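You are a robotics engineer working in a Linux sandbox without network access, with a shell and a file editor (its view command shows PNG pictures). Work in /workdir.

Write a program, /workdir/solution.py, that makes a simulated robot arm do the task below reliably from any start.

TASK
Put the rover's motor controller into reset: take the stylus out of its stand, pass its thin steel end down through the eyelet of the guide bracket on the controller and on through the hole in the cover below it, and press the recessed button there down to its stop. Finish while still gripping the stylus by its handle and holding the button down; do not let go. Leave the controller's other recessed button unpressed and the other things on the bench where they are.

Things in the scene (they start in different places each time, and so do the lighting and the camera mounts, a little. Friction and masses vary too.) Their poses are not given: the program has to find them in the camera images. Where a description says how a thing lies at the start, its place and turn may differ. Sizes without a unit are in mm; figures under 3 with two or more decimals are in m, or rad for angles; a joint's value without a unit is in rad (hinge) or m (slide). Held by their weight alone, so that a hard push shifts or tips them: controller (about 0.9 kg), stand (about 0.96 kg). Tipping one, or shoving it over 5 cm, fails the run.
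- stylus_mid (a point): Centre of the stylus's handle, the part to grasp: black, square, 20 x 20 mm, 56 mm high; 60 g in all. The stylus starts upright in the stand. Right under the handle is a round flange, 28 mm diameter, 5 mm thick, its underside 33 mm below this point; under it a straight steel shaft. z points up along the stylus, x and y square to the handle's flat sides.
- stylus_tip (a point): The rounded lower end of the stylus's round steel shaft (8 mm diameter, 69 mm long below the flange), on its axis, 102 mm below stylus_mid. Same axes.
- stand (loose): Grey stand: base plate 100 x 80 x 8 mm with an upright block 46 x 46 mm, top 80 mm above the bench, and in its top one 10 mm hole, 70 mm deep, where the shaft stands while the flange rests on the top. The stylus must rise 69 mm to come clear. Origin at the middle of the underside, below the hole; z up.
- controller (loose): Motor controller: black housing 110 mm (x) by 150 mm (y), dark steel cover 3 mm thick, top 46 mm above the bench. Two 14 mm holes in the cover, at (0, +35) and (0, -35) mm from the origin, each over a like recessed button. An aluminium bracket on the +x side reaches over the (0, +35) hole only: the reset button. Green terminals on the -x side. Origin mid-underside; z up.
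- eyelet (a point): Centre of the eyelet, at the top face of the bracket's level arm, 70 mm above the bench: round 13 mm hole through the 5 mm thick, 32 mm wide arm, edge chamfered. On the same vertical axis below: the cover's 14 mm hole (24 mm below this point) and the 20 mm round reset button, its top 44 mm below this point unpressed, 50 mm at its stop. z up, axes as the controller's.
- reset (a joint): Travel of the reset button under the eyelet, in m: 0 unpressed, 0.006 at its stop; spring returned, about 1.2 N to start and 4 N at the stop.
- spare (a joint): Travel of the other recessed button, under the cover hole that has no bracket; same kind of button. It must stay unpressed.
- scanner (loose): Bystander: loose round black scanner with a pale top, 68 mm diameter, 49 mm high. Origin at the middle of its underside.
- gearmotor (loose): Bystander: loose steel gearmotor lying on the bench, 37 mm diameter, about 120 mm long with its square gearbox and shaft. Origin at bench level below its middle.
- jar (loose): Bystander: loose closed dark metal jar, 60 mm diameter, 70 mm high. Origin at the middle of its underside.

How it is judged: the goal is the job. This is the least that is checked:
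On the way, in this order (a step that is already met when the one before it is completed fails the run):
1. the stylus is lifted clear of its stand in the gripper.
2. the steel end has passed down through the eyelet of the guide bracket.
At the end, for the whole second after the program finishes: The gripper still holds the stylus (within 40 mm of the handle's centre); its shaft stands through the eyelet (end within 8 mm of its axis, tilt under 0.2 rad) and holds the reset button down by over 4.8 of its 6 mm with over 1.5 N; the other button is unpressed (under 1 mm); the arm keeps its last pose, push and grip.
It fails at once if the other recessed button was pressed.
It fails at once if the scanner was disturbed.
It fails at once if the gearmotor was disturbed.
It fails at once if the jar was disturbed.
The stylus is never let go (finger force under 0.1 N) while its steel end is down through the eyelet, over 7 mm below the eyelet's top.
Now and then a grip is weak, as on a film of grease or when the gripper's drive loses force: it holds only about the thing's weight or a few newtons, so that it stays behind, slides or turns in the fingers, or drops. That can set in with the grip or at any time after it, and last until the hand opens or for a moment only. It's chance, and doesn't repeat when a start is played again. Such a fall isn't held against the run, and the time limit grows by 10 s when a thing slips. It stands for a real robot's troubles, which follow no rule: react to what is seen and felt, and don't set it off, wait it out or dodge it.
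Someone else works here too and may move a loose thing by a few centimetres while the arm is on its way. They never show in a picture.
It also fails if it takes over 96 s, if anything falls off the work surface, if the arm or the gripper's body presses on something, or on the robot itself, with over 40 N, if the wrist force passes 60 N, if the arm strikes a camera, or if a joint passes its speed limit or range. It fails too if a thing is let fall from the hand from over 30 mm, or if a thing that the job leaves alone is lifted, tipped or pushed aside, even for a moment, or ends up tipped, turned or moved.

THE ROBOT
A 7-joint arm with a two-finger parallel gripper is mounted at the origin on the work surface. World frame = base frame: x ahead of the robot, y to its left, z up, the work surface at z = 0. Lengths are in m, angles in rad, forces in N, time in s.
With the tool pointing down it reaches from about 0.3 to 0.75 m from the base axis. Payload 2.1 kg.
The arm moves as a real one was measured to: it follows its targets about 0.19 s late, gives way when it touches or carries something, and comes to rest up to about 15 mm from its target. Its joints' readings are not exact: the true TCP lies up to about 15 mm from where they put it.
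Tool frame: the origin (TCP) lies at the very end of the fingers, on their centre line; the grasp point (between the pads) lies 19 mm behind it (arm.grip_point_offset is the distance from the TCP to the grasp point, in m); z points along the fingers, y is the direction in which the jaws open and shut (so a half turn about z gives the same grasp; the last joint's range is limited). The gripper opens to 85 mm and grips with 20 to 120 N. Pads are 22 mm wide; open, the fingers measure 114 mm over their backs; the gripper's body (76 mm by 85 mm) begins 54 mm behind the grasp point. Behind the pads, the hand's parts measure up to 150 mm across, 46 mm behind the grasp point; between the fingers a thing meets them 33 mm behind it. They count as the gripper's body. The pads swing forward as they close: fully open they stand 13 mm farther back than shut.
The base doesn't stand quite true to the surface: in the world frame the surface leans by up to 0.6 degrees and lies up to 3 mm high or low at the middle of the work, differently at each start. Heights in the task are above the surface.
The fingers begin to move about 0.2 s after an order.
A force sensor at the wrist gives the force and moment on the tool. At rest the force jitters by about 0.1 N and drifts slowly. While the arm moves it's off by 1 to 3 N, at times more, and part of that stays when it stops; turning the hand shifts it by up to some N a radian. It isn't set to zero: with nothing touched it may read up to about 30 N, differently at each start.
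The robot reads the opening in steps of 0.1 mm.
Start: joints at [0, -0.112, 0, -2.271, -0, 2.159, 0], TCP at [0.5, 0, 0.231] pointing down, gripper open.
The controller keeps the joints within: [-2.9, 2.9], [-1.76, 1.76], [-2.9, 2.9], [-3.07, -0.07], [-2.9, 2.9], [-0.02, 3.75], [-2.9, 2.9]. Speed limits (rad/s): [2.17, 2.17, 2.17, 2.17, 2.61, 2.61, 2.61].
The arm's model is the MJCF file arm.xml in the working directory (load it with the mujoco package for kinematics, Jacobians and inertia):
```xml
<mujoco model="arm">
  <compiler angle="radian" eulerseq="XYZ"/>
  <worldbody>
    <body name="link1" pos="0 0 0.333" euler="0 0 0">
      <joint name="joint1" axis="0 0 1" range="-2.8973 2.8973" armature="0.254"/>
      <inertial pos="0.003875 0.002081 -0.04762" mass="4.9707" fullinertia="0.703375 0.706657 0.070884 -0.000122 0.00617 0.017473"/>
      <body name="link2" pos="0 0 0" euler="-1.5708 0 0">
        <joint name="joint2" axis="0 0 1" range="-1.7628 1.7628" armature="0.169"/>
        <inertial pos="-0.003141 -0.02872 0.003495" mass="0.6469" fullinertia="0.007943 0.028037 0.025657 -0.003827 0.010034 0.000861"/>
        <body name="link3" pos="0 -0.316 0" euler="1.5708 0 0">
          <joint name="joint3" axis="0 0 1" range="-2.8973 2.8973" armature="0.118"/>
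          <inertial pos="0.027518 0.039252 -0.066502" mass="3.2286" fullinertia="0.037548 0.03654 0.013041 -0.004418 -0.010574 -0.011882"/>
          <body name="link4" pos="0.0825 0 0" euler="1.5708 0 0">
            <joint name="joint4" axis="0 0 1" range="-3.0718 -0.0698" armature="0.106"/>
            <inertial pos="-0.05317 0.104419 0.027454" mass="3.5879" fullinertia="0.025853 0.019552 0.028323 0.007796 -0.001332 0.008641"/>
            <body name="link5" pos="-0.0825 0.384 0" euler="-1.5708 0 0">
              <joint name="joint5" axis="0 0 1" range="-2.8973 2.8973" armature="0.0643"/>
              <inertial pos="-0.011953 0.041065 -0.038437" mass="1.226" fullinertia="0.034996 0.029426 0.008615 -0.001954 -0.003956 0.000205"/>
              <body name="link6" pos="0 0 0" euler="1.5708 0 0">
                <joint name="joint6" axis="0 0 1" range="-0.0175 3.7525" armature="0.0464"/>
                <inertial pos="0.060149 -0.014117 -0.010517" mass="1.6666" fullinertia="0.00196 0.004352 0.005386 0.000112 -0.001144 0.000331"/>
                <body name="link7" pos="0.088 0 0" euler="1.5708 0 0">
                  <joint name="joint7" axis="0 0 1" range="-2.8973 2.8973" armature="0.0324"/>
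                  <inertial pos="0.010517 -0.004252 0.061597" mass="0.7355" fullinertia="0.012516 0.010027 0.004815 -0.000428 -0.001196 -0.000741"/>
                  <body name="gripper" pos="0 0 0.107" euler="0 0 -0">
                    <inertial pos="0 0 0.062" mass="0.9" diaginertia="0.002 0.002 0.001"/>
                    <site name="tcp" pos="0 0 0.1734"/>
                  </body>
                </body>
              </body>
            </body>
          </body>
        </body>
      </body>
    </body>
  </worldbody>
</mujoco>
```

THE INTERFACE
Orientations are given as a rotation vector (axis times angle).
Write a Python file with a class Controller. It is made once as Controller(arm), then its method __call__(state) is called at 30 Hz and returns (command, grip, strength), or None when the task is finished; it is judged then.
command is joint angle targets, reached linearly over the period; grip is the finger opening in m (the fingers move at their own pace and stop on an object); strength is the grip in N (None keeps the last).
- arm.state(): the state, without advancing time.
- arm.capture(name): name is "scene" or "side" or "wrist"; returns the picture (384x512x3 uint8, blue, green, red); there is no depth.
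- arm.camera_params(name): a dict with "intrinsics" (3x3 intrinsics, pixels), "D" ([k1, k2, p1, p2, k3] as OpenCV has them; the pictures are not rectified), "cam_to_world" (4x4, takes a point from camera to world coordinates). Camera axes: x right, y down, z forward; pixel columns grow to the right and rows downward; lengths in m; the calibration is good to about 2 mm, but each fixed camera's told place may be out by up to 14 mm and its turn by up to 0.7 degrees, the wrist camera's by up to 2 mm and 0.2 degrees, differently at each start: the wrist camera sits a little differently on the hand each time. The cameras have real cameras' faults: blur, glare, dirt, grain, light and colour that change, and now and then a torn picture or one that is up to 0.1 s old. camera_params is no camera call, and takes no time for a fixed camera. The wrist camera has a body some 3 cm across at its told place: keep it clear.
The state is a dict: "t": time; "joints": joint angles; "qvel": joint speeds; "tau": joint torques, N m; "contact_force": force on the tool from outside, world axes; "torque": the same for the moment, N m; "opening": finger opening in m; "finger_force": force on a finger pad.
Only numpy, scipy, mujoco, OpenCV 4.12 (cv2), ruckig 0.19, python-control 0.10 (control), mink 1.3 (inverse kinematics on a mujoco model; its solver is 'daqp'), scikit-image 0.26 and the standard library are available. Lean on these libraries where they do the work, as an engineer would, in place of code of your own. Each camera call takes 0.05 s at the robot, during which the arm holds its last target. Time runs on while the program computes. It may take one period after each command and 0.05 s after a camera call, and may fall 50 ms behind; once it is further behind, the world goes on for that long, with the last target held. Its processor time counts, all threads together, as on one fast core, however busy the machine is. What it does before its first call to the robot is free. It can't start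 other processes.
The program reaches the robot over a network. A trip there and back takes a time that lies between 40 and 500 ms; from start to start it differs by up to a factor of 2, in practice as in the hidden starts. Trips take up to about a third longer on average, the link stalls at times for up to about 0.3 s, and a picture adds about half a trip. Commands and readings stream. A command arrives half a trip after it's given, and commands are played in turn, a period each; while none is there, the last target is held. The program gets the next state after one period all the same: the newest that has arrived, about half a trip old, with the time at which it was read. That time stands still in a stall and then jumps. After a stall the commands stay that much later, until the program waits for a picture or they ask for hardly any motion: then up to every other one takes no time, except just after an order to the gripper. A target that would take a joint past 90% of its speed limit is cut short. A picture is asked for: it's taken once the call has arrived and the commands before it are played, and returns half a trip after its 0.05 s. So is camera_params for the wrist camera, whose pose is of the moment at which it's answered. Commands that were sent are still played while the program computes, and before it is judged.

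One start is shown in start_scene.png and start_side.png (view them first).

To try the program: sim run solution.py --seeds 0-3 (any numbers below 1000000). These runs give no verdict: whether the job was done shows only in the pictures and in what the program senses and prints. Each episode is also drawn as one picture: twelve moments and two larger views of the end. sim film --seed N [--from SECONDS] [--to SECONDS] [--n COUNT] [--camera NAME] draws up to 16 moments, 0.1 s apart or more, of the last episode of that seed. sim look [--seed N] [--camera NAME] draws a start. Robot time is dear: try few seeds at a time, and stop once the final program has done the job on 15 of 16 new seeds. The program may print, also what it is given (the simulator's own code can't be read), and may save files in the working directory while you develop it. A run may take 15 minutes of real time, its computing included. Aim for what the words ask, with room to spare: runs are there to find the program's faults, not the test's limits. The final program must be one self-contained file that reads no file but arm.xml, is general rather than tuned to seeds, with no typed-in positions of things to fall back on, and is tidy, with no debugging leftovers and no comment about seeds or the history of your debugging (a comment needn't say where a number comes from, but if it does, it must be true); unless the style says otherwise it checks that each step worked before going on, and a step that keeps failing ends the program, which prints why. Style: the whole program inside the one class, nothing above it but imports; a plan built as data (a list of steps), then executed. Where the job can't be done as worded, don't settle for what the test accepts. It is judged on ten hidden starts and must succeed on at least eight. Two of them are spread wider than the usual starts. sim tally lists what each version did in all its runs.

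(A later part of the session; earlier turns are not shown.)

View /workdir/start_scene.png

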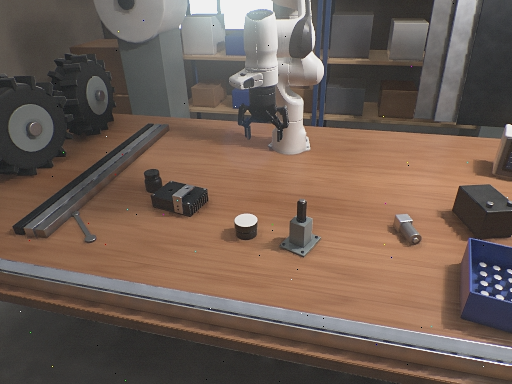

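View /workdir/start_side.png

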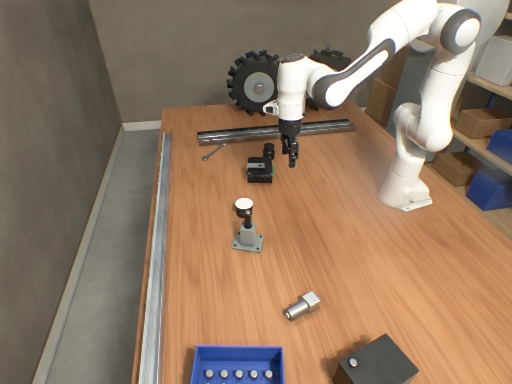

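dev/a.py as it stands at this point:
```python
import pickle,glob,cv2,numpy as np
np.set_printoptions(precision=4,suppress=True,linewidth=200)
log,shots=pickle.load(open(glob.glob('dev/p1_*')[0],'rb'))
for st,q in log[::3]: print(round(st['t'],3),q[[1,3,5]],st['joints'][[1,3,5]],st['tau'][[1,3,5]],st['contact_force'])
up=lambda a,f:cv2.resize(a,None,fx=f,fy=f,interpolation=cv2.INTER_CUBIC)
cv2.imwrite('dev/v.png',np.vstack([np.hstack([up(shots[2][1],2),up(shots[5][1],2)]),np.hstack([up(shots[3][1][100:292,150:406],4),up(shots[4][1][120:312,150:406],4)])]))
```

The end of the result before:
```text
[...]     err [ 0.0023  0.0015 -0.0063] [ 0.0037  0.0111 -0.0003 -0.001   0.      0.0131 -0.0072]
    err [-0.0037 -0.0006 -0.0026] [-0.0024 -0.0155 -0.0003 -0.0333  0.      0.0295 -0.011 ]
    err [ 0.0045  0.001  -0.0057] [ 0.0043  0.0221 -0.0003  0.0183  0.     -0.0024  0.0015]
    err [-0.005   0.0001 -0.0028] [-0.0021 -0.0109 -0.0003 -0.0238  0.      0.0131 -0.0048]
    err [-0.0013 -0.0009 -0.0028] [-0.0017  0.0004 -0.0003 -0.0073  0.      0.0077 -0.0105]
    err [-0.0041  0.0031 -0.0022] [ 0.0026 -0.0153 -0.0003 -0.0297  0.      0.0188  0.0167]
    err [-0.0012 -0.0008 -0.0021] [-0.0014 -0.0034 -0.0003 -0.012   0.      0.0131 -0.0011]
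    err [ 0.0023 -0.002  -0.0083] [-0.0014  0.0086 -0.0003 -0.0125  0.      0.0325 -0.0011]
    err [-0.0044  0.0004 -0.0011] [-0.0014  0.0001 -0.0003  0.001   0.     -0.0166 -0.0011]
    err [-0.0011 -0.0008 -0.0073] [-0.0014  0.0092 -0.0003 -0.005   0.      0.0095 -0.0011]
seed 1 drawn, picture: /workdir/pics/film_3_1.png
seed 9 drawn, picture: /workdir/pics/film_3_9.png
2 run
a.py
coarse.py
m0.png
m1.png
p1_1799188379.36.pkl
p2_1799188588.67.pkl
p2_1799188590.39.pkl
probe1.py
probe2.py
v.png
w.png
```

```bash
cd /workdir; cat > dev/a.py <<'E'
import pickle,glob,cv2,numpy as np,mujoco
import matplotlib; matplotlib.use('Agg'); import matplotlib.pyplot as plt
rows=[]
for f in sorted(glob.glob('dev/p2_*')):
    log,shots=pickle.load(open(f,'rb'))
    w=[cv2.resize((255*(s[1]/255)**.6).astype(np.uint8),None,fx=1.35,fy=1.35,interpolation=cv2.INTER_CUBIC) for s in shots[2:]]
    rows+= [np.hstack(w[:3]),np.hstack(w[3:])]
cv2.imwrite('dev/v.png',np.vstack(rows))
m=mujoco.MjModel.from_xml_path('arm.xml'); d=mujoco.MjData(m)
t=np.array([s['t'] for s,_ in log]); q=np.array([s['joints'] for s,_ in log]); c=np.array([c for _,c in log]); tau=np.array([s['tau'] for s,_ in log]); F=np.array([s['contact_force'] for s,_ in log])
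g=[]
for x in q: d.qpos[:]=x; mujoco.mj_forward(m,d); g.append(d.qfrc_bias.copy())
k=t>26
fig,ax=plt.subplots(8,2,figsize=(20,16))
for j in range(7):
    ax[j,0].plot(t[k],q[k,j],t[k],c[k,j]); ax[j,1].plot(t,(tau-g)[:,j]); ax[j,1].grid()
ax[7,1].plot(t,F-F[0]); M=np.array([s['torque'] for s,_ in log]); ax[7,0].plot(t,M-M[0])
plt.tight_layout(); plt.savefig('dev/w.png')
E
python dev/a.py
```

View /workdir/dev/v.png

View /workdir/dev/w.png

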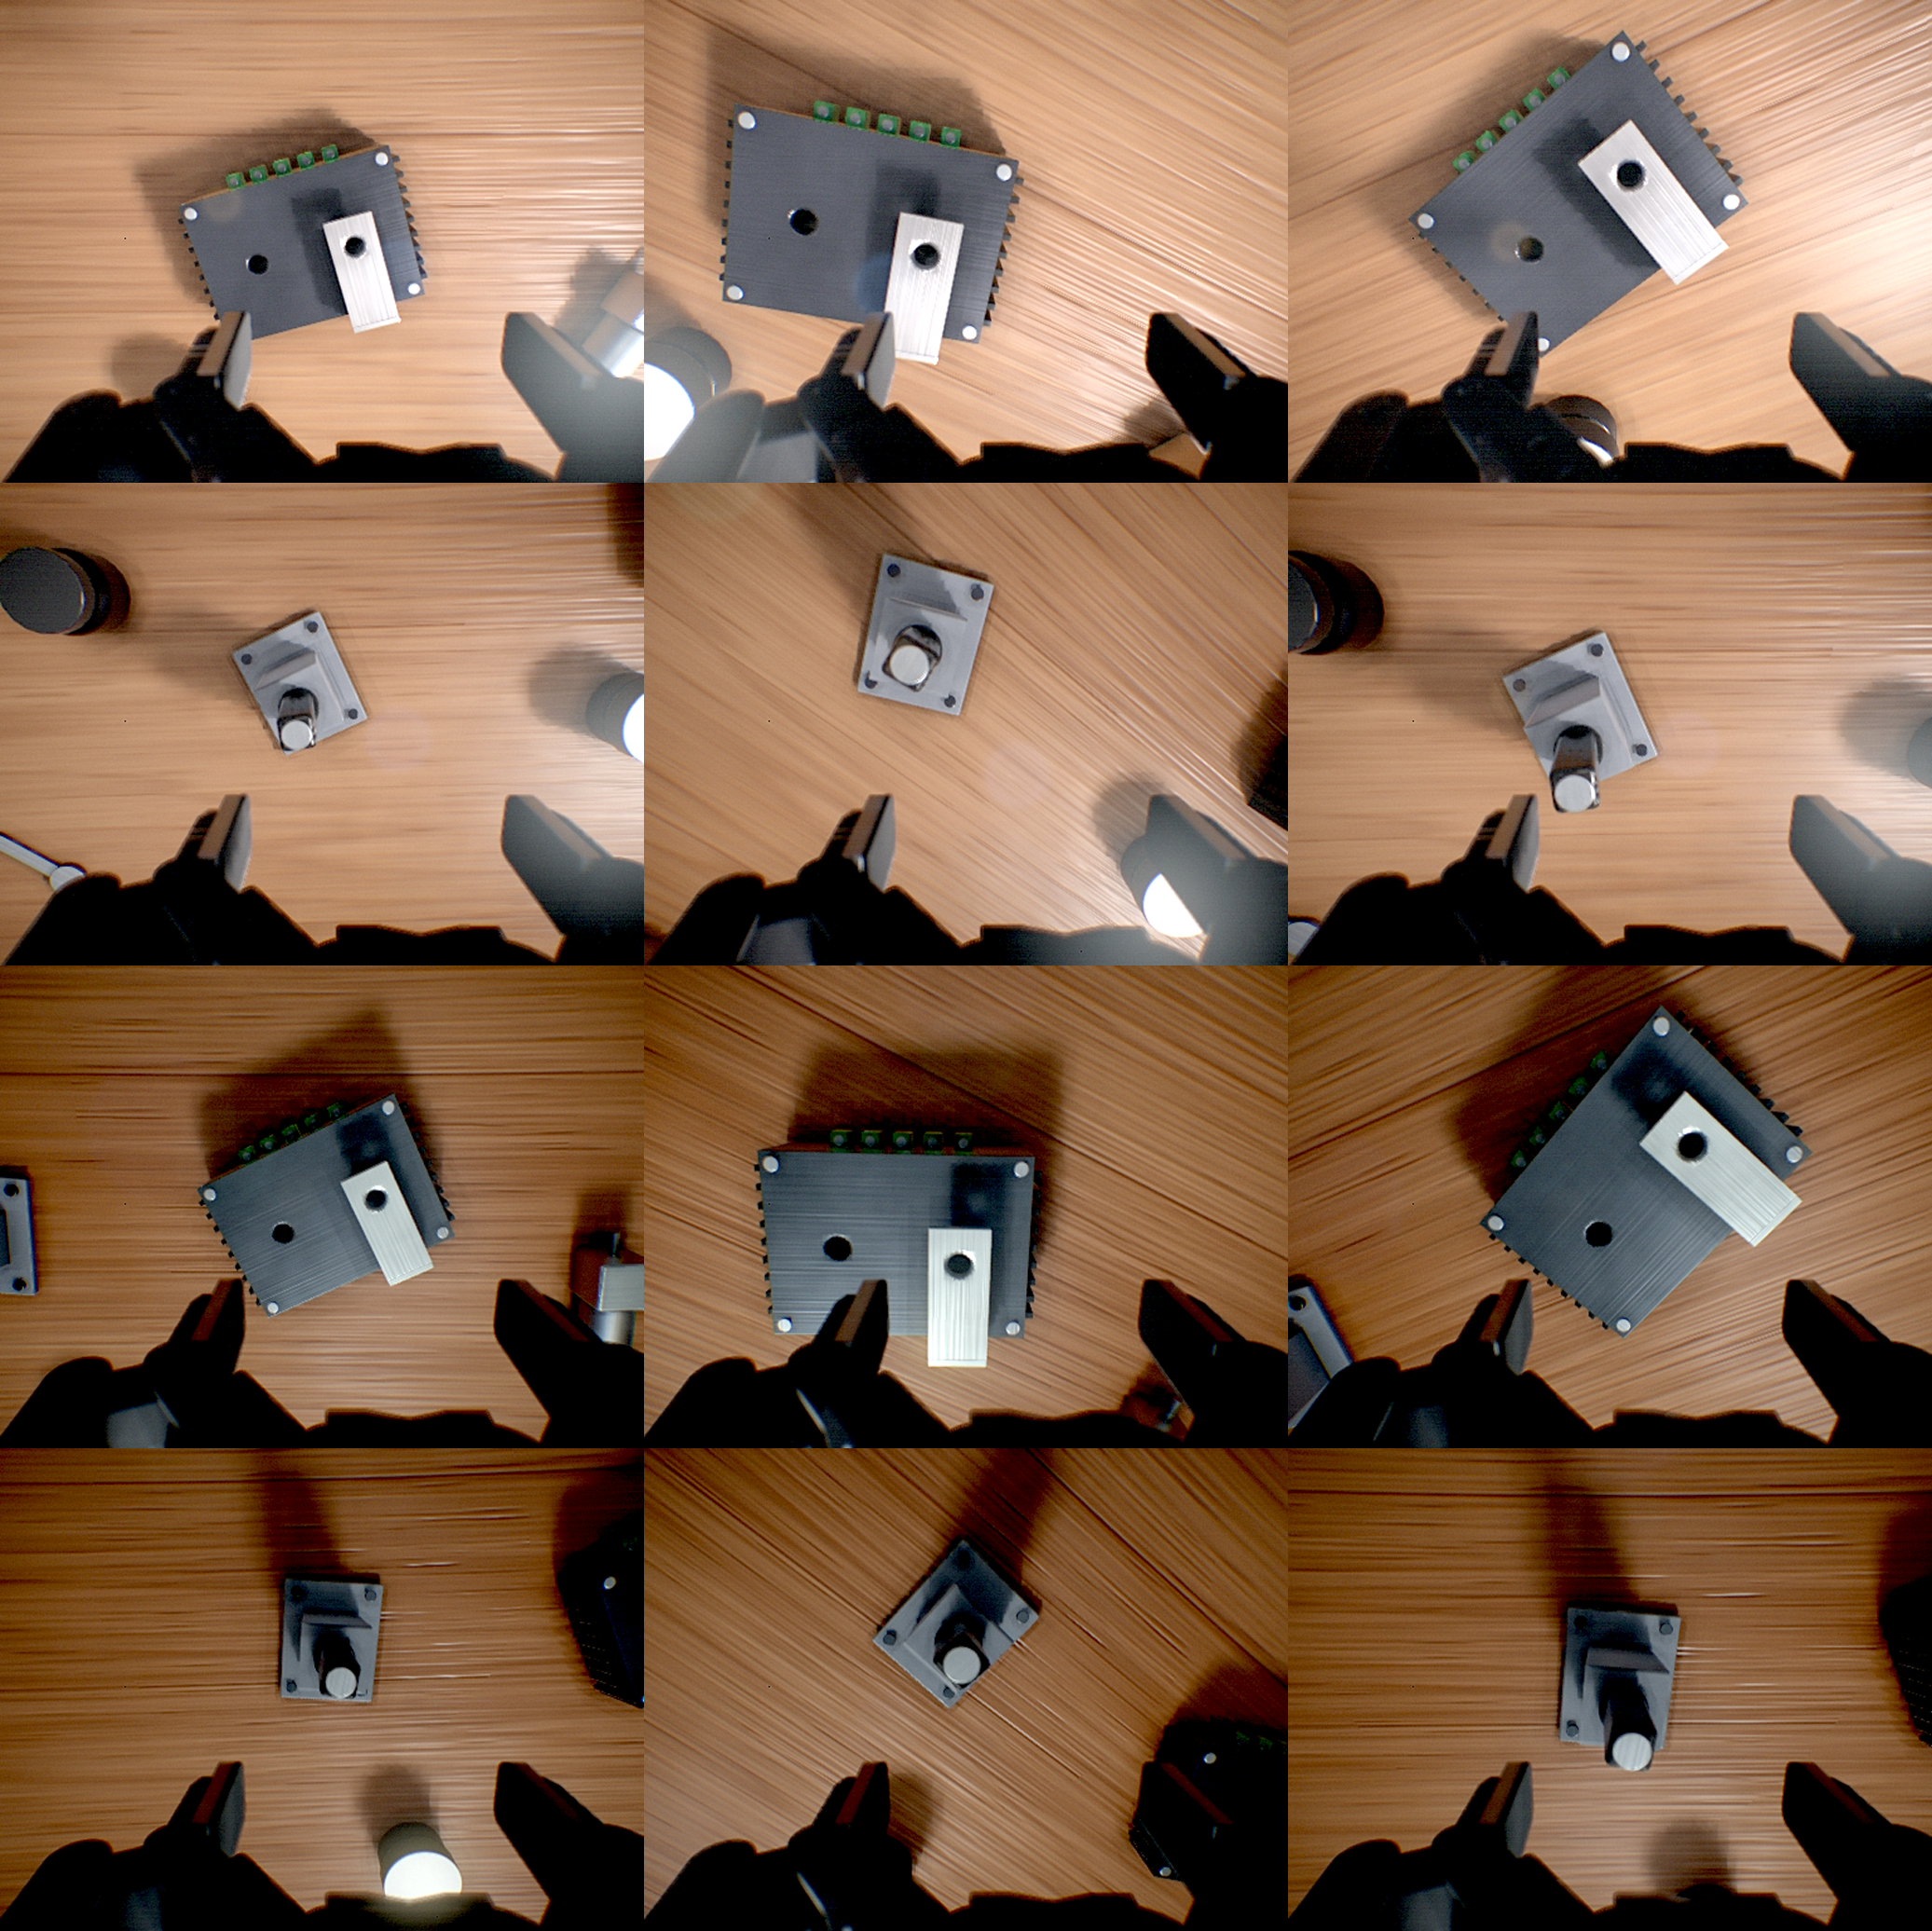

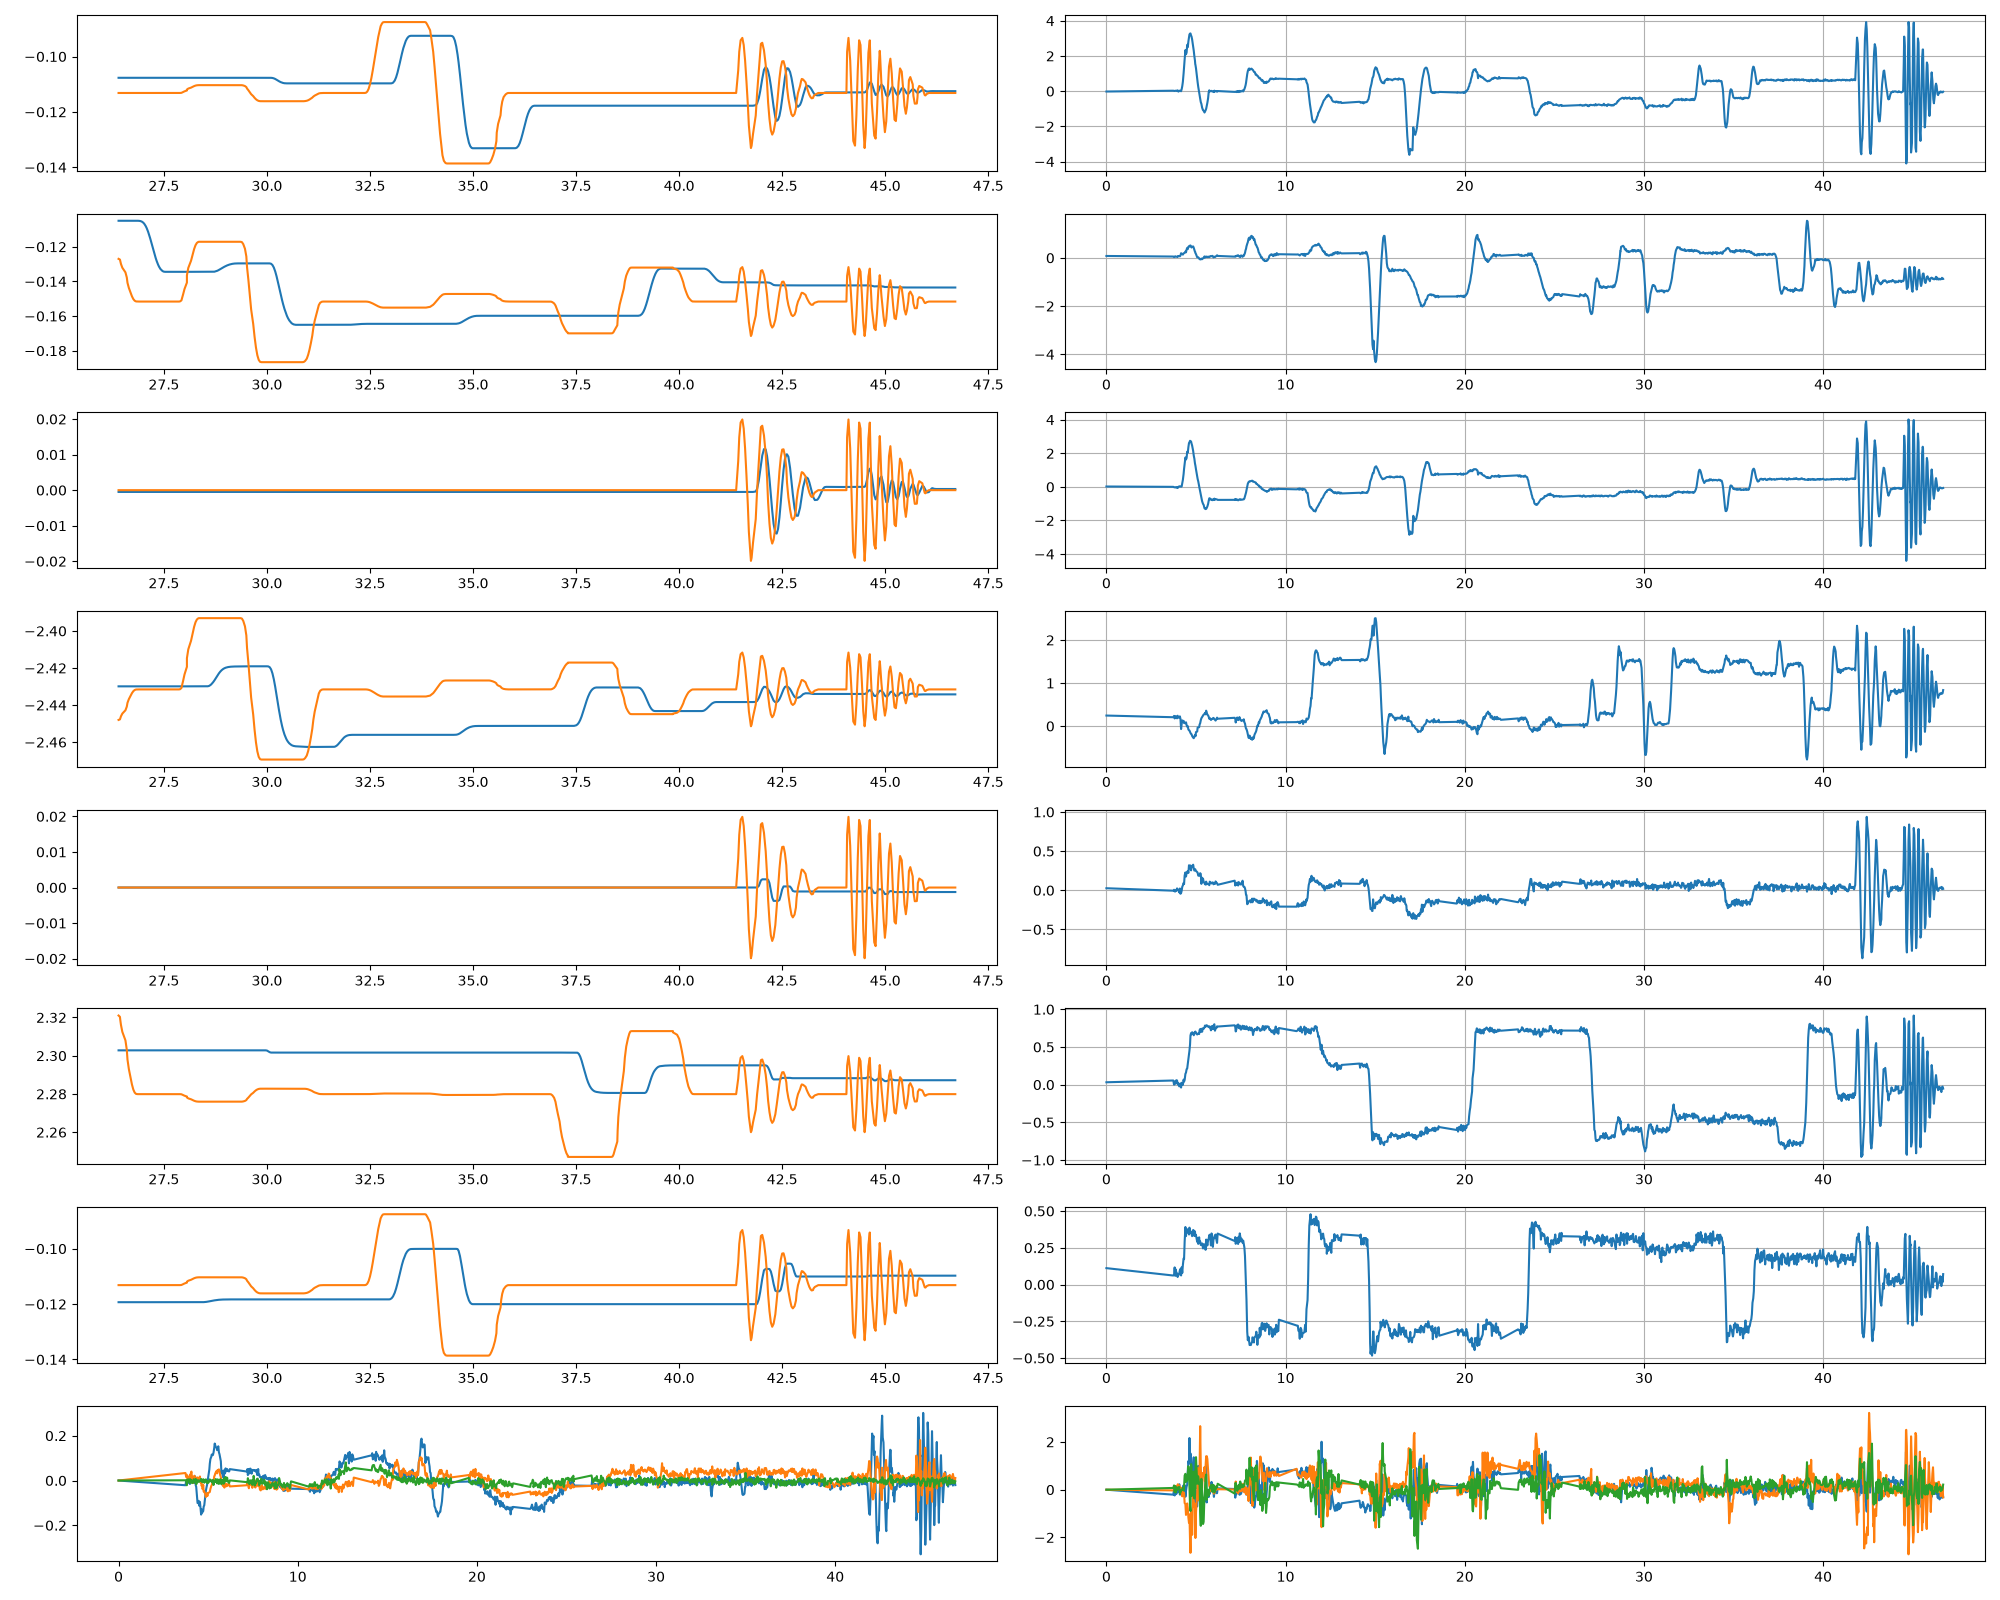

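```bash
cd /workdir; cat > dev/id.py <<'E'
import pickle,glob,cv2,numpy as np,mujoco
from scipy.optimize import least_squares
np.set_printoptions(precision=3,suppress=True,linewidth=200)
m=mujoco.MjModel.from_xml_path('arm.xml'); d=mujoco.MjData(m)
for f in sorted(glob.glob('dev/p2_*')):
    log,shots=pickle.load(open(f,'rb'))
    t=np.array([s['t'] for s,_ in log]); q=np.array([s['joints'] for s,_ in log]); c=np.array([c for _,c in log]); tau=np.array([s['tau'] for s,_ in log]); v=np.array([s['qvel'] for s,_ in log])
    g=[];J=[];Z=[]
    for x in q:
        d.qpos[:]=x; mujoco.mj_forward(m,d); g.append(d.qfrc_bias.copy()); j=np.zeros((6,7)); mujoco.mj_jacSite(m,d,j[:3],j[3:],0); J.append(j); Z.append(d.site_xmat[0].reshape(3,3)[:,2].copy())
    J=np.array(J);Z=np.array(Z); u=tau-g
    k=np.array([i for i in range(40,len(t)) if np.abs(c[i-22:i+1]-c[i]).max()<1e-6 and np.abs(q[i]-q[i-2]).max()<2e-4])
    def res(p):
        Jp=J[k].copy(); Jp[:,:3]+=np.cross(J[k,3:].transpose(0,2,1),(Z[k]*p[9])[:,None]).transpose(0,2,1)
        e=(c-q)[k]; kx=np.repeat(p[7:9],3)
        return (p[:7]*e+np.einsum('nij,ni->nj',Jp,kx*np.einsum('nij,nj->ni',Jp,e))+p[10:]-u[k]).ravel()
    r=least_squares(res,np.r_[40,30,50,25,35,25,10,750,15,0,np.zeros(7)]); print(len(k),r.x,r.fun.reshape(-1,7).std(0))
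    for j in range(7):
        a=np.abs(np.gradient(v,axis=0)).max(1)<.03
        print(j,[np.round(np.median(u[a&(s*v[:,j]>.01)&(t<41),j]),2) for s in (1,-1)], np.percentile(u[k,j],[3,97]))
    print(v[k].std(0), np.diff(q,axis=0)[k-1].std(0))
    crops=[]
log,shots=pickle.load(open(sorted(glob.glob('dev/p2_*'))[0],'rb'));log,s2=pickle.load(open(sorted(glob.glob('dev/p2_*'))[1],'rb'))
z=lambda im,x,y:cv2.resize((255*(im[y:y+160,x:x+130]/255)**.6).astype(np.uint8),None,fx=4,fy=4,interpolation=cv2.INTER_CUBIC)
cv2.imwrite('dev/v.png',np.hstack([z(shots[6][1],160,45),z(shots[7][1],170,110),z(s2[6][1],185,60),z(s2[7][1],195,110)]))
E
python dev/id.py 2>&1 | grep -v -i warn
```

View /workdir/dev/v.png

```text
  return _methods._mean(a, axis=axis, dtype=dtype,
  ret = ret.dtype.type(ret / rcount)
113 [  23.722   30.031   76.38    24.558 1394.106   25.563   10.732  404.977   14.124   -0.168    0.199    0.156    0.186   -0.099    0.019   -0.064    0.079] [0.069 0.037 0.061 0.025 0.024 0.025 0.025]
0 [np.float64(0.97), np.float64(-0.89)] [-0.63   0.826]
1 [np.float64(0.28), np.float64(-2.11)] [-2.069  0.173]
2 [np.float64(1.2), np.float64(-2.05)] [-0.434  0.793]
3 [np.float64(1.49), np.float64(0.09)] [0.076 1.602]
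4 [np.float64(nan), np.float64(nan)] [-0.178  0.12 ]
5 [np.float64(0.72), np.float64(-0.82)] [-0.8    0.758]
6 [np.float64(0.32), np.float64(-0.32)] [-0.32   0.347]
[0.    0.001 0.001 0.001 0.    0.001 0.001] [0. 0. 0. 0. 0. 0. 0.]
120 [  34.27    29.768   60.17    25.082 -683.723   25.474   10.546  399.626   14.243   -0.173    0.012    0.219   -0.001   -0.063   -0.011   -0.05     0.086] [0.055 0.027 0.049 0.023 0.023 0.024 0.026]
0 [np.float64(0.8), np.float64(-0.89)] [-0.826  0.729]
1 [np.float64(0.35), np.float64(-1.51)] [-1.603  0.332]
2 [np.float64(1.27), np.float64(-1.51)] [-0.755  0.752]
3 [np.float64(1.52), np.float64(0.01)] [0.054 1.547]
4 [np.float64(nan), np.float64(nan)] [-0.178  0.112]
5 [np.float64(0.73), np.float64(-0.77)] [-0.778  0.772]
6 [np.float64(0.33), np.float64(-0.32)] [-0.343  0.341]
[0.    0.001 0.001 0.001 0.    0.001 0.001] [0. 0. 0. 0. 0. 0. 0.]
```

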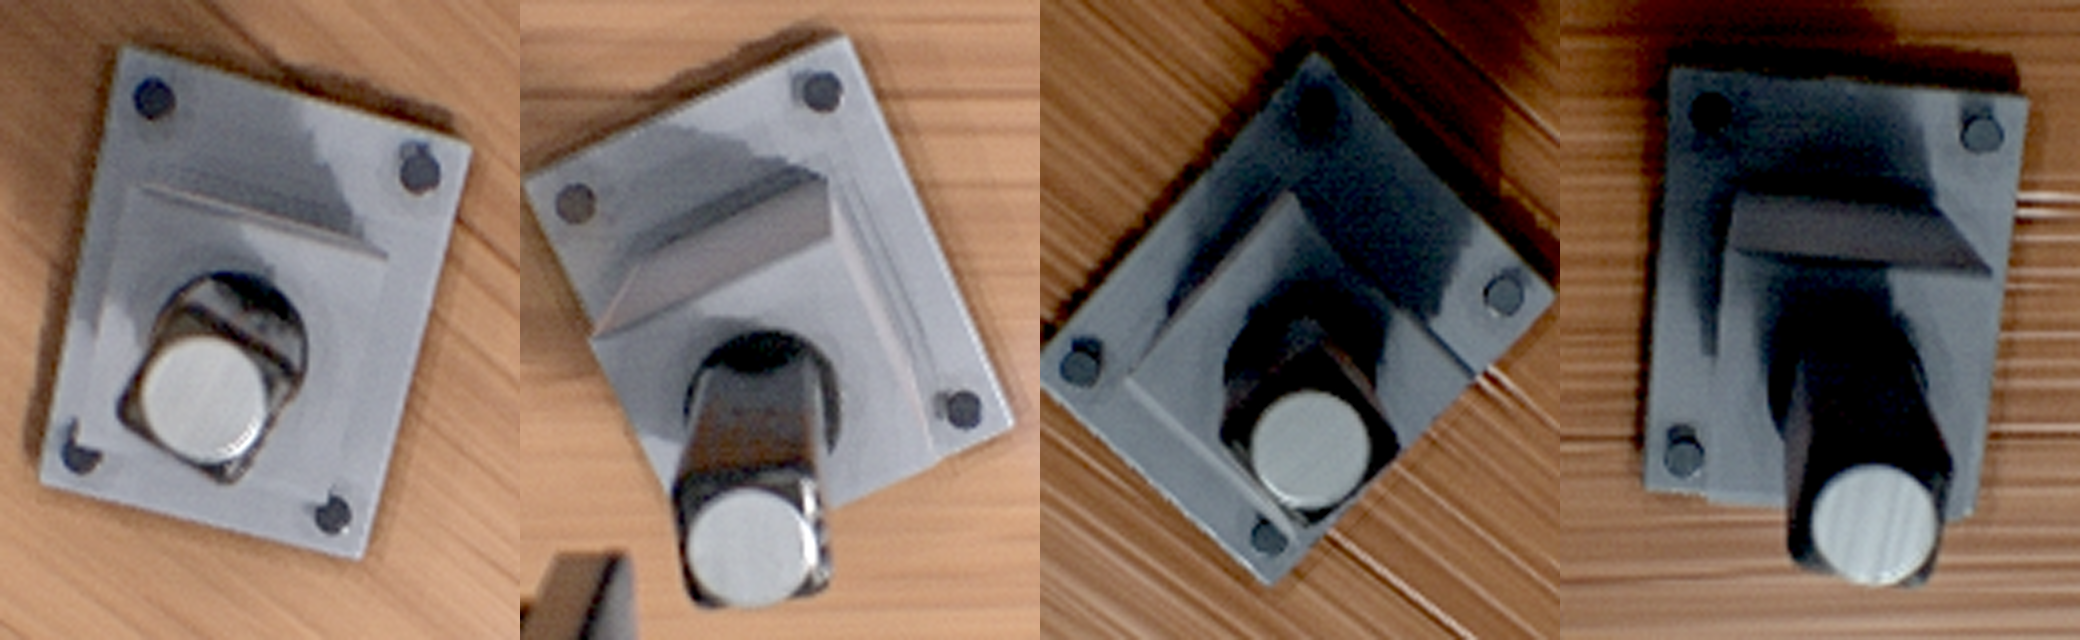

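```bash
cd /workdir; cat > dev/vis.py <<'E'
import itertools, numpy as np, cv2
from types import SimpleNamespace
from scipy.spatial.transform import Rotation
from scipy.optimize import least_squares
class V:
    @staticmethod
    def pose(p=(0,0,0),turn=(0,0,0)):
        T=np.eye(4); T[:3,:3]=cv2.Rodrigues(np.array(turn,float))[0]; T[:3,3]=p; return T
    @staticmethod
    def box(x,y,z): return np.array(list(itertools.product(x,y,z)))/1000
    @staticmethod
    def disc(x,y,z,r):
        a=np.linspace(0,2*np.pi,32,endpoint=False)
        return np.c_[x+r*np.cos(a),y+r*np.sin(a),np.full(32,z)]/1000
    @staticmethod
    def project(P,pts):
        h=pts@P[:,:3].T+P[:,3]; return h[...,:2]/h[...,2:]
    def __init__(self):
        box,disc=self.box,self.disc
        sg=list(itertools.product((-1,1),(-1,1)))
        self.controller=[(box((-55,55),(-75,75),(46,)),0,8),(disc(0,-35,46,7),-1,3)]+[(disc(48*a,68*b,48,4),1,3) for a,b in sg]+[(box((-16,61),(19,51),(70,)),1,4),(disc(0,35,69.5,7),-1,2)]
        self.stand=[(box((-50,50),(-40,40),(8,)),0,5)]+[(disc(40*a,30*b,11,4.3),-1,4) for a,b in sg]+[(box((-23,23),(-23,23),(8,80)),0,10),(np.r_[disc(0,0,80,14),disc(0,0,85,14)],-1,6),(np.r_[disc(0,0,85,12),disc(0,0,141,12)],-1,0),(disc(0,0,142,9),1,3)]
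    def picture(self,im,cam):
        K=cam['intrinsics']; im=cv2.undistort(im,K,cam['D'])
        tone=cv2.GaussianBlur(np.sqrt(im.astype(np.float32)+4),(0,0),.8)
        return SimpleNamespace(image=im,P=K@np.linalg.inv(cam['cam_to_world'])[:3],tone=tone)
    def outline(self,parts,P,hidden):
        hidden=hidden.copy(); out=[]
        for n,(v,sign,step) in reversed(list(enumerate(parts))):
            uv=self.project(P,v)
            ring=cv2.convexHull(uv.astype(np.float32),returnPoints=False)[:,0]; ring=np.r_[ring,ring[0]]
            if step:
                seg=np.diff(uv[ring],axis=0); L=np.linalg.norm(seg,axis=1); s=np.r_[0,np.cumsum(L)]
                N=max(int(s[-1]/step),4); at=(np.arange(N)+.5)*s[-1]/N; i=np.searchsorted(s,at)-1
                pts=v[ring[i]]+((at-s[i])/L[i])[:,None]*(v[ring[i+1]]-v[ring[i]])
                nor=np.c_[seg[i,1],-seg[i,0]]/L[i,None]
                px=np.clip(np.rint(self.project(P,pts)),0,(511,383)).astype(int)
                out.append(np.c_[pts,nor,np.full(N,sign),np.full(N,n)][hidden[px[:,1],px[:,0]]==0])
            if np.ptp(v,axis=0).max()>.02:
                cv2.fillConvexPoly(hidden,np.rint(uv[ring]).astype(np.int32),1)
        o=np.vstack(out); self.ids=o[:,6]; return o[:,:3],o[:,3:5],o[:,5]
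    def search(self,pic,parts,guess,hidden,reach,yaws):
        gx,gy=(cv2.Sobel(pic.tone,cv2.CV_32F,*d,scale=1/8) for d in((1,0),(0,1)))
        xx,yy,xy=(gx*gx).sum(2),(gy*gy).sum(2),(gx*gy).sum(2)
        field=cv2.GaussianBlur(np.dstack([xx-yy,2*xy])/(xx+yy+.2)[...,None],(0,0),1.5)
        g=np.arange(-reach,reach+1e-6,.003); shifts=np.array([(x,y,0) for x in g for y in g])
        B=(shifts@pic.P[:,:3].T).astype(np.float32); found=[]
        for yaw in yaws:
            T=guess@self.pose(turn=(0,0,yaw)); P=pic.P@T
            pts,n,_=self.outline(parts,P,hidden); pts,n=pts[::2],n[::2]
            A=(pts@P[:,:3].T+P[:,3]).astype(np.float32)
            u,v,w=(B[:,k,None]+A[:,k] for k in range(3))
            sc=cv2.remap(field,u/w,v/w,cv2.INTER_NEAREST).reshape(len(B),-1)@np.c_[n[:,0]**2-n[:,1]**2,2*n[:,0]*n[:,1]].ravel().astype(np.float32)/len(n)
            found.append((sc.max(),self.pose(shifts[sc.argmax()])@T))
        return sorted(found,key=lambda f:-f[0])
    def edges(self,pic,uv,nor,sign,reach):
        off=np.arange(-reach-1,reach+1.01,.5)
        at=(uv[:,None]+off[:,None]*nor[:,None]).astype(np.float32)
        prof=cv2.remap(pic.tone,at,None,cv2.INTER_CUBIC,borderMode=cv2.BORDER_REPLICATE)
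        fall=prof[:,:-2]-prof[:,2:]; grey=fall.mean(2); hue=np.abs(fall[...,2]-fall[...,0])
        st=np.where(sign[:,None]==0,.5*np.abs(grey)+hue,sign[:,None]*grey)
        a,b,c=st[:,:-2],st[:,1:-1],st[:,2:]; off=off[2:-2]
        peak=np.where((b>a)&(b>=c)&(b>.12),b,0)*np.exp(-.7*(off/reach)**2)
        k=peak.argmax(1); r=np.arange(len(k)); a,b,c=a[r,k],b[r,k],c[r,k]
        return off[k]+.25*(a-c)/np.minimum(a-2*b+c,-1e-6),np.where(peak[r,k]>0,np.minimum(b/.5,1),0)
    def fit(self,pic,parts,guess,hidden,sigma,reaches=(6,4,2,2)):
        x=np.zeros(6); sigma=np.array(sigma)
        at=lambda x:guess@self.pose(*np.split(x*sigma,2))
        for reach in reaches:
            P=pic.P@at(x); pts,nor,sign=self.outline(parts,P,hidden); uv=self.project(P,pts)
            d,w=self.edges(pic,uv,nor,sign,reach); d=np.where(w>0,d,0)
            miss=lambda x:((self.project(pic.P@at(x),pts)-uv)*nor).sum(1)-d
            def res(x):
                m=miss(x)/(reach/4); return np.r_[w*np.sign(m)*np.sqrt(np.log1p(m*m))*.6,x]
            x=least_squares(res,x,method='lm',max_nfev=60).x
        m=miss(x); self.last=(uv,nor,d,w,m,pts)
        return at(x),np.mean((w>0)&(np.abs(m)<1))
if __name__=='__main__':
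    import pickle,glob,time
    np.set_printoptions(precision=2,suppress=True,linewidth=200)
    v=V(); hid=np.ones((384,512),np.uint8); hid[5:290,5:-5]=0; hid[245:,:205]=1; hid[245:,390:]=1; tiles=[]; rect=[]
    for f in sorted(glob.glob('dev/p2_*')):
        log,shots=pickle.load(open(f,'rb'))
        for i,(n,im,cam,st) in enumerate(shots[2:]):
            t=time.process_time()
            pic=v.picture(im,cam); parts=v.controller if i<3 else v.stand
            g=np.linalg.solve(pic.P[:,[0,1,3]],[240,160,1]); G=v.pose((g[0]/g[2],g[1]/g[2],0))
            c=v.search(pic,parts,G,hid,.06,np.radians(np.arange(0,360 if i<3 else 180,4))); t1=time.process_time()
            T,q=v.fit(pic,parts,c[0][1],hid,(.01,.01,.015,.015,.015,.1))
            print(round(c[0][0],2),round(c[10][0],2),T[:3,3]*1000,Rotation.from_matrix(T[:3,:3]).as_euler('zyx',degrees=True),round(q,2),round(t1-t,2),round(time.process_time()-t1,2))
            uv,nor,d,w,m,pts=v.last; o=[]
            P=pic.P@T
            for k in np.unique(v.ids):
                s=(v.ids==k)&(w>0)&(abs(m)<1.8)
                if s.sum()<5: o.append('-'); continue
                J=np.stack([((v.project(P,pts[s]+e*.001)-v.project(P,pts[s]))*nor[s]).sum(1) for e in np.eye(3)[:2]],1)
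                o.append(str(np.round(np.linalg.lstsq(np.c_[J,np.linalg.norm(J,axis=1)],-m[s],rcond=None)[0],1)))
            print('     ',' '.join(o))
            big=cv2.resize((255*(pic.image/255)**.6).astype(np.uint8),None,fx=2,fy=2,interpolation=cv2.INTER_CUBIC)
            for p,ww,mm in zip(uv,w,m): cv2.circle(big,tuple(np.rint(p*2+.5).astype(int)),1,(0,255,0) if ww>0 and abs(mm)<1 else (0,0,255),-1)
            tiles.append(big[60:580,120:760])
    cv2.imwrite('dev/v.png',np.vstack([np.hstack(tiles[i:i+3]) for i in range(0,12,3)]))
E
python dev/vis.py
```

View /workdir/dev/v.png

```text
0.41 0.14 [498.4  137.32   7.39] [16.61 -1.02 -0.08] 0.87 0.37 0.02
      [-0.1 -0.2  0.1] [0.1 0.1 0.1] [-0.   0.4  0.1] [ 0.1 -0.1  0.1] [0.  0.1 0.1] [-6073.      2.6     0.4] [ 0.1  0.1 -0.3]
0.37 0.14 [477.88 128.78   7.41] [16.67 -1.04  0.09] 0.89 0.34 0.02
      [-0.1 -0.1  0. ] [0.1 0.1 0.2] [-0.1  0.3  0.1] [-0.  -0.2  0.1] [-0.   0.   0.2] [-0.3 -0.1  0.2] [ 0.2 -0.1  0.3] [ 0.2  0.  -0. ]
0.47 0.15 [478.06 125.66   5.8 ] [16.65 -0.85 -0.29] 0.89 0.45 0.02
      [-0.1 -0.1  0. ] [0.1 0.1 0.1] [-0.2  0.4  0.1] [ 0.  -0.1  0.1] - [-0.1  0.1  0.2] [0.6 0.  0.2] [ 0.1 -0.1 -0.1]
0.55 0.24 [ 606.83 -242.31    7.27] [24.53 -0.51 -1.36] 0.88 0.12 0.04
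      [ 0.1  0.  -0. ] [-0.3 -0.1  0.1] [-0.5  0.   0.1] [-0.2 -0.1  0.1] [ 0.3 -0.2  0.3] [-0.4 -0.1 -0.2] [-0.2  0.6 -0.5]
0.45 0.24 [ 606.64 -240.9     7.56] [24.62 -0.76 -1.37] 0.84 0.15 0.03
      [ 0.1  0.  -0. ] [-0.4 -0.3 -0. ] [-0.5 -0.2  0.2] - [-0.2 -0.2  0. ] [-0.3  0.1  0.4] [-0.1  0.   0.1] [-0.1  0.2 -0.3]
0.51 0.26 [ 605.96 -240.81    7.14] [24.52 -0.21 -1.51] 0.85 0.15 0.02
      [0.1 0.1 0. ] [-0.1 -0.2  0.2] [-0.2 -0.2 -0. ] [ 0.1 -0.   0.2] [ 0.1 -0.1  0.2] [-0.3 -0.2 -0.1] [-0.4  0.4 -0.5]
0.48 0.17 [444.63 228.18   8.07] [26.42 -1.23 -0.05] 0.89 0.32 0.02
      [ 0.  -0.1  0. ] [0.2 0.  0.6] [-0.2  0.3  0.1] [-0.2 -0.1  0. ] [-0.  -0.  -0.1] [0. 0. 0.] [-1.   0.1  0.1] [ 0.1 -0.3  0. ]
0.34 0.18 [442.72 231.34   8.64] [26.47 -0.82  0.32] 0.88 0.43 0.02
      [-0.1 -0.1 -0. ] [ 0.4 -0.   0.6] [-0.1  0.3  0.1] [-0.3 -0.4  0. ] [-0. -0. -0.] [-12748.1     -0.7     -0.4] [ 0.2 -0.   0.1]
0.43 0.17 [442.1  227.11   6.96] [26.5  -1.42 -0.14] 0.88 0.46 0.03
      [ 0.  -0.1 -0.1] [ 0.1 -0.1  0.7] [-0.2  0.2  0.1] [-0.3 -0.   0. ] [-0.1 -0.   0. ] [-0.1  0.   0.1] [0.2 0.1 0.2] [ 0.1 -0.1  0.1]
0.47 0.22 [472.86 -62.01   3.18] [175.33  -1.02  -0.72] 0.74 0.15 0.02
      [-0.1 -0.  -0. ] - [0.6 0.6 0.3] - - [0.5 0.3 0.2] - [-0.  -0.3 -0.3]
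0.4 0.21 [473.49 -58.7    2.18] [175.29  -1.25  -1.02] 0.74 0.15 0.06
      [-0.1 -0.   0.1] [0.6 0.  0.3] [0.8 1.1 0.5] [0.7 0.1 0.9] - [-0.1 -0.   0.2] [1.1 0.6 0.1] [ 0.4  0.3 -0.5]
0.43 0.2 [471.68 -60.23   3.16] [175.48  -0.67  -0.79] 0.71 0.15 0.03
      [-0.3 -0.   0.1] [0.4 0.9 0.7] [1.6 0.3 0.4] [0.9 0.7 0.3] [-0.2  0.2  0.6] [1.2 0.1 0.3] [ 0.1 -0.3 -0.3]
```

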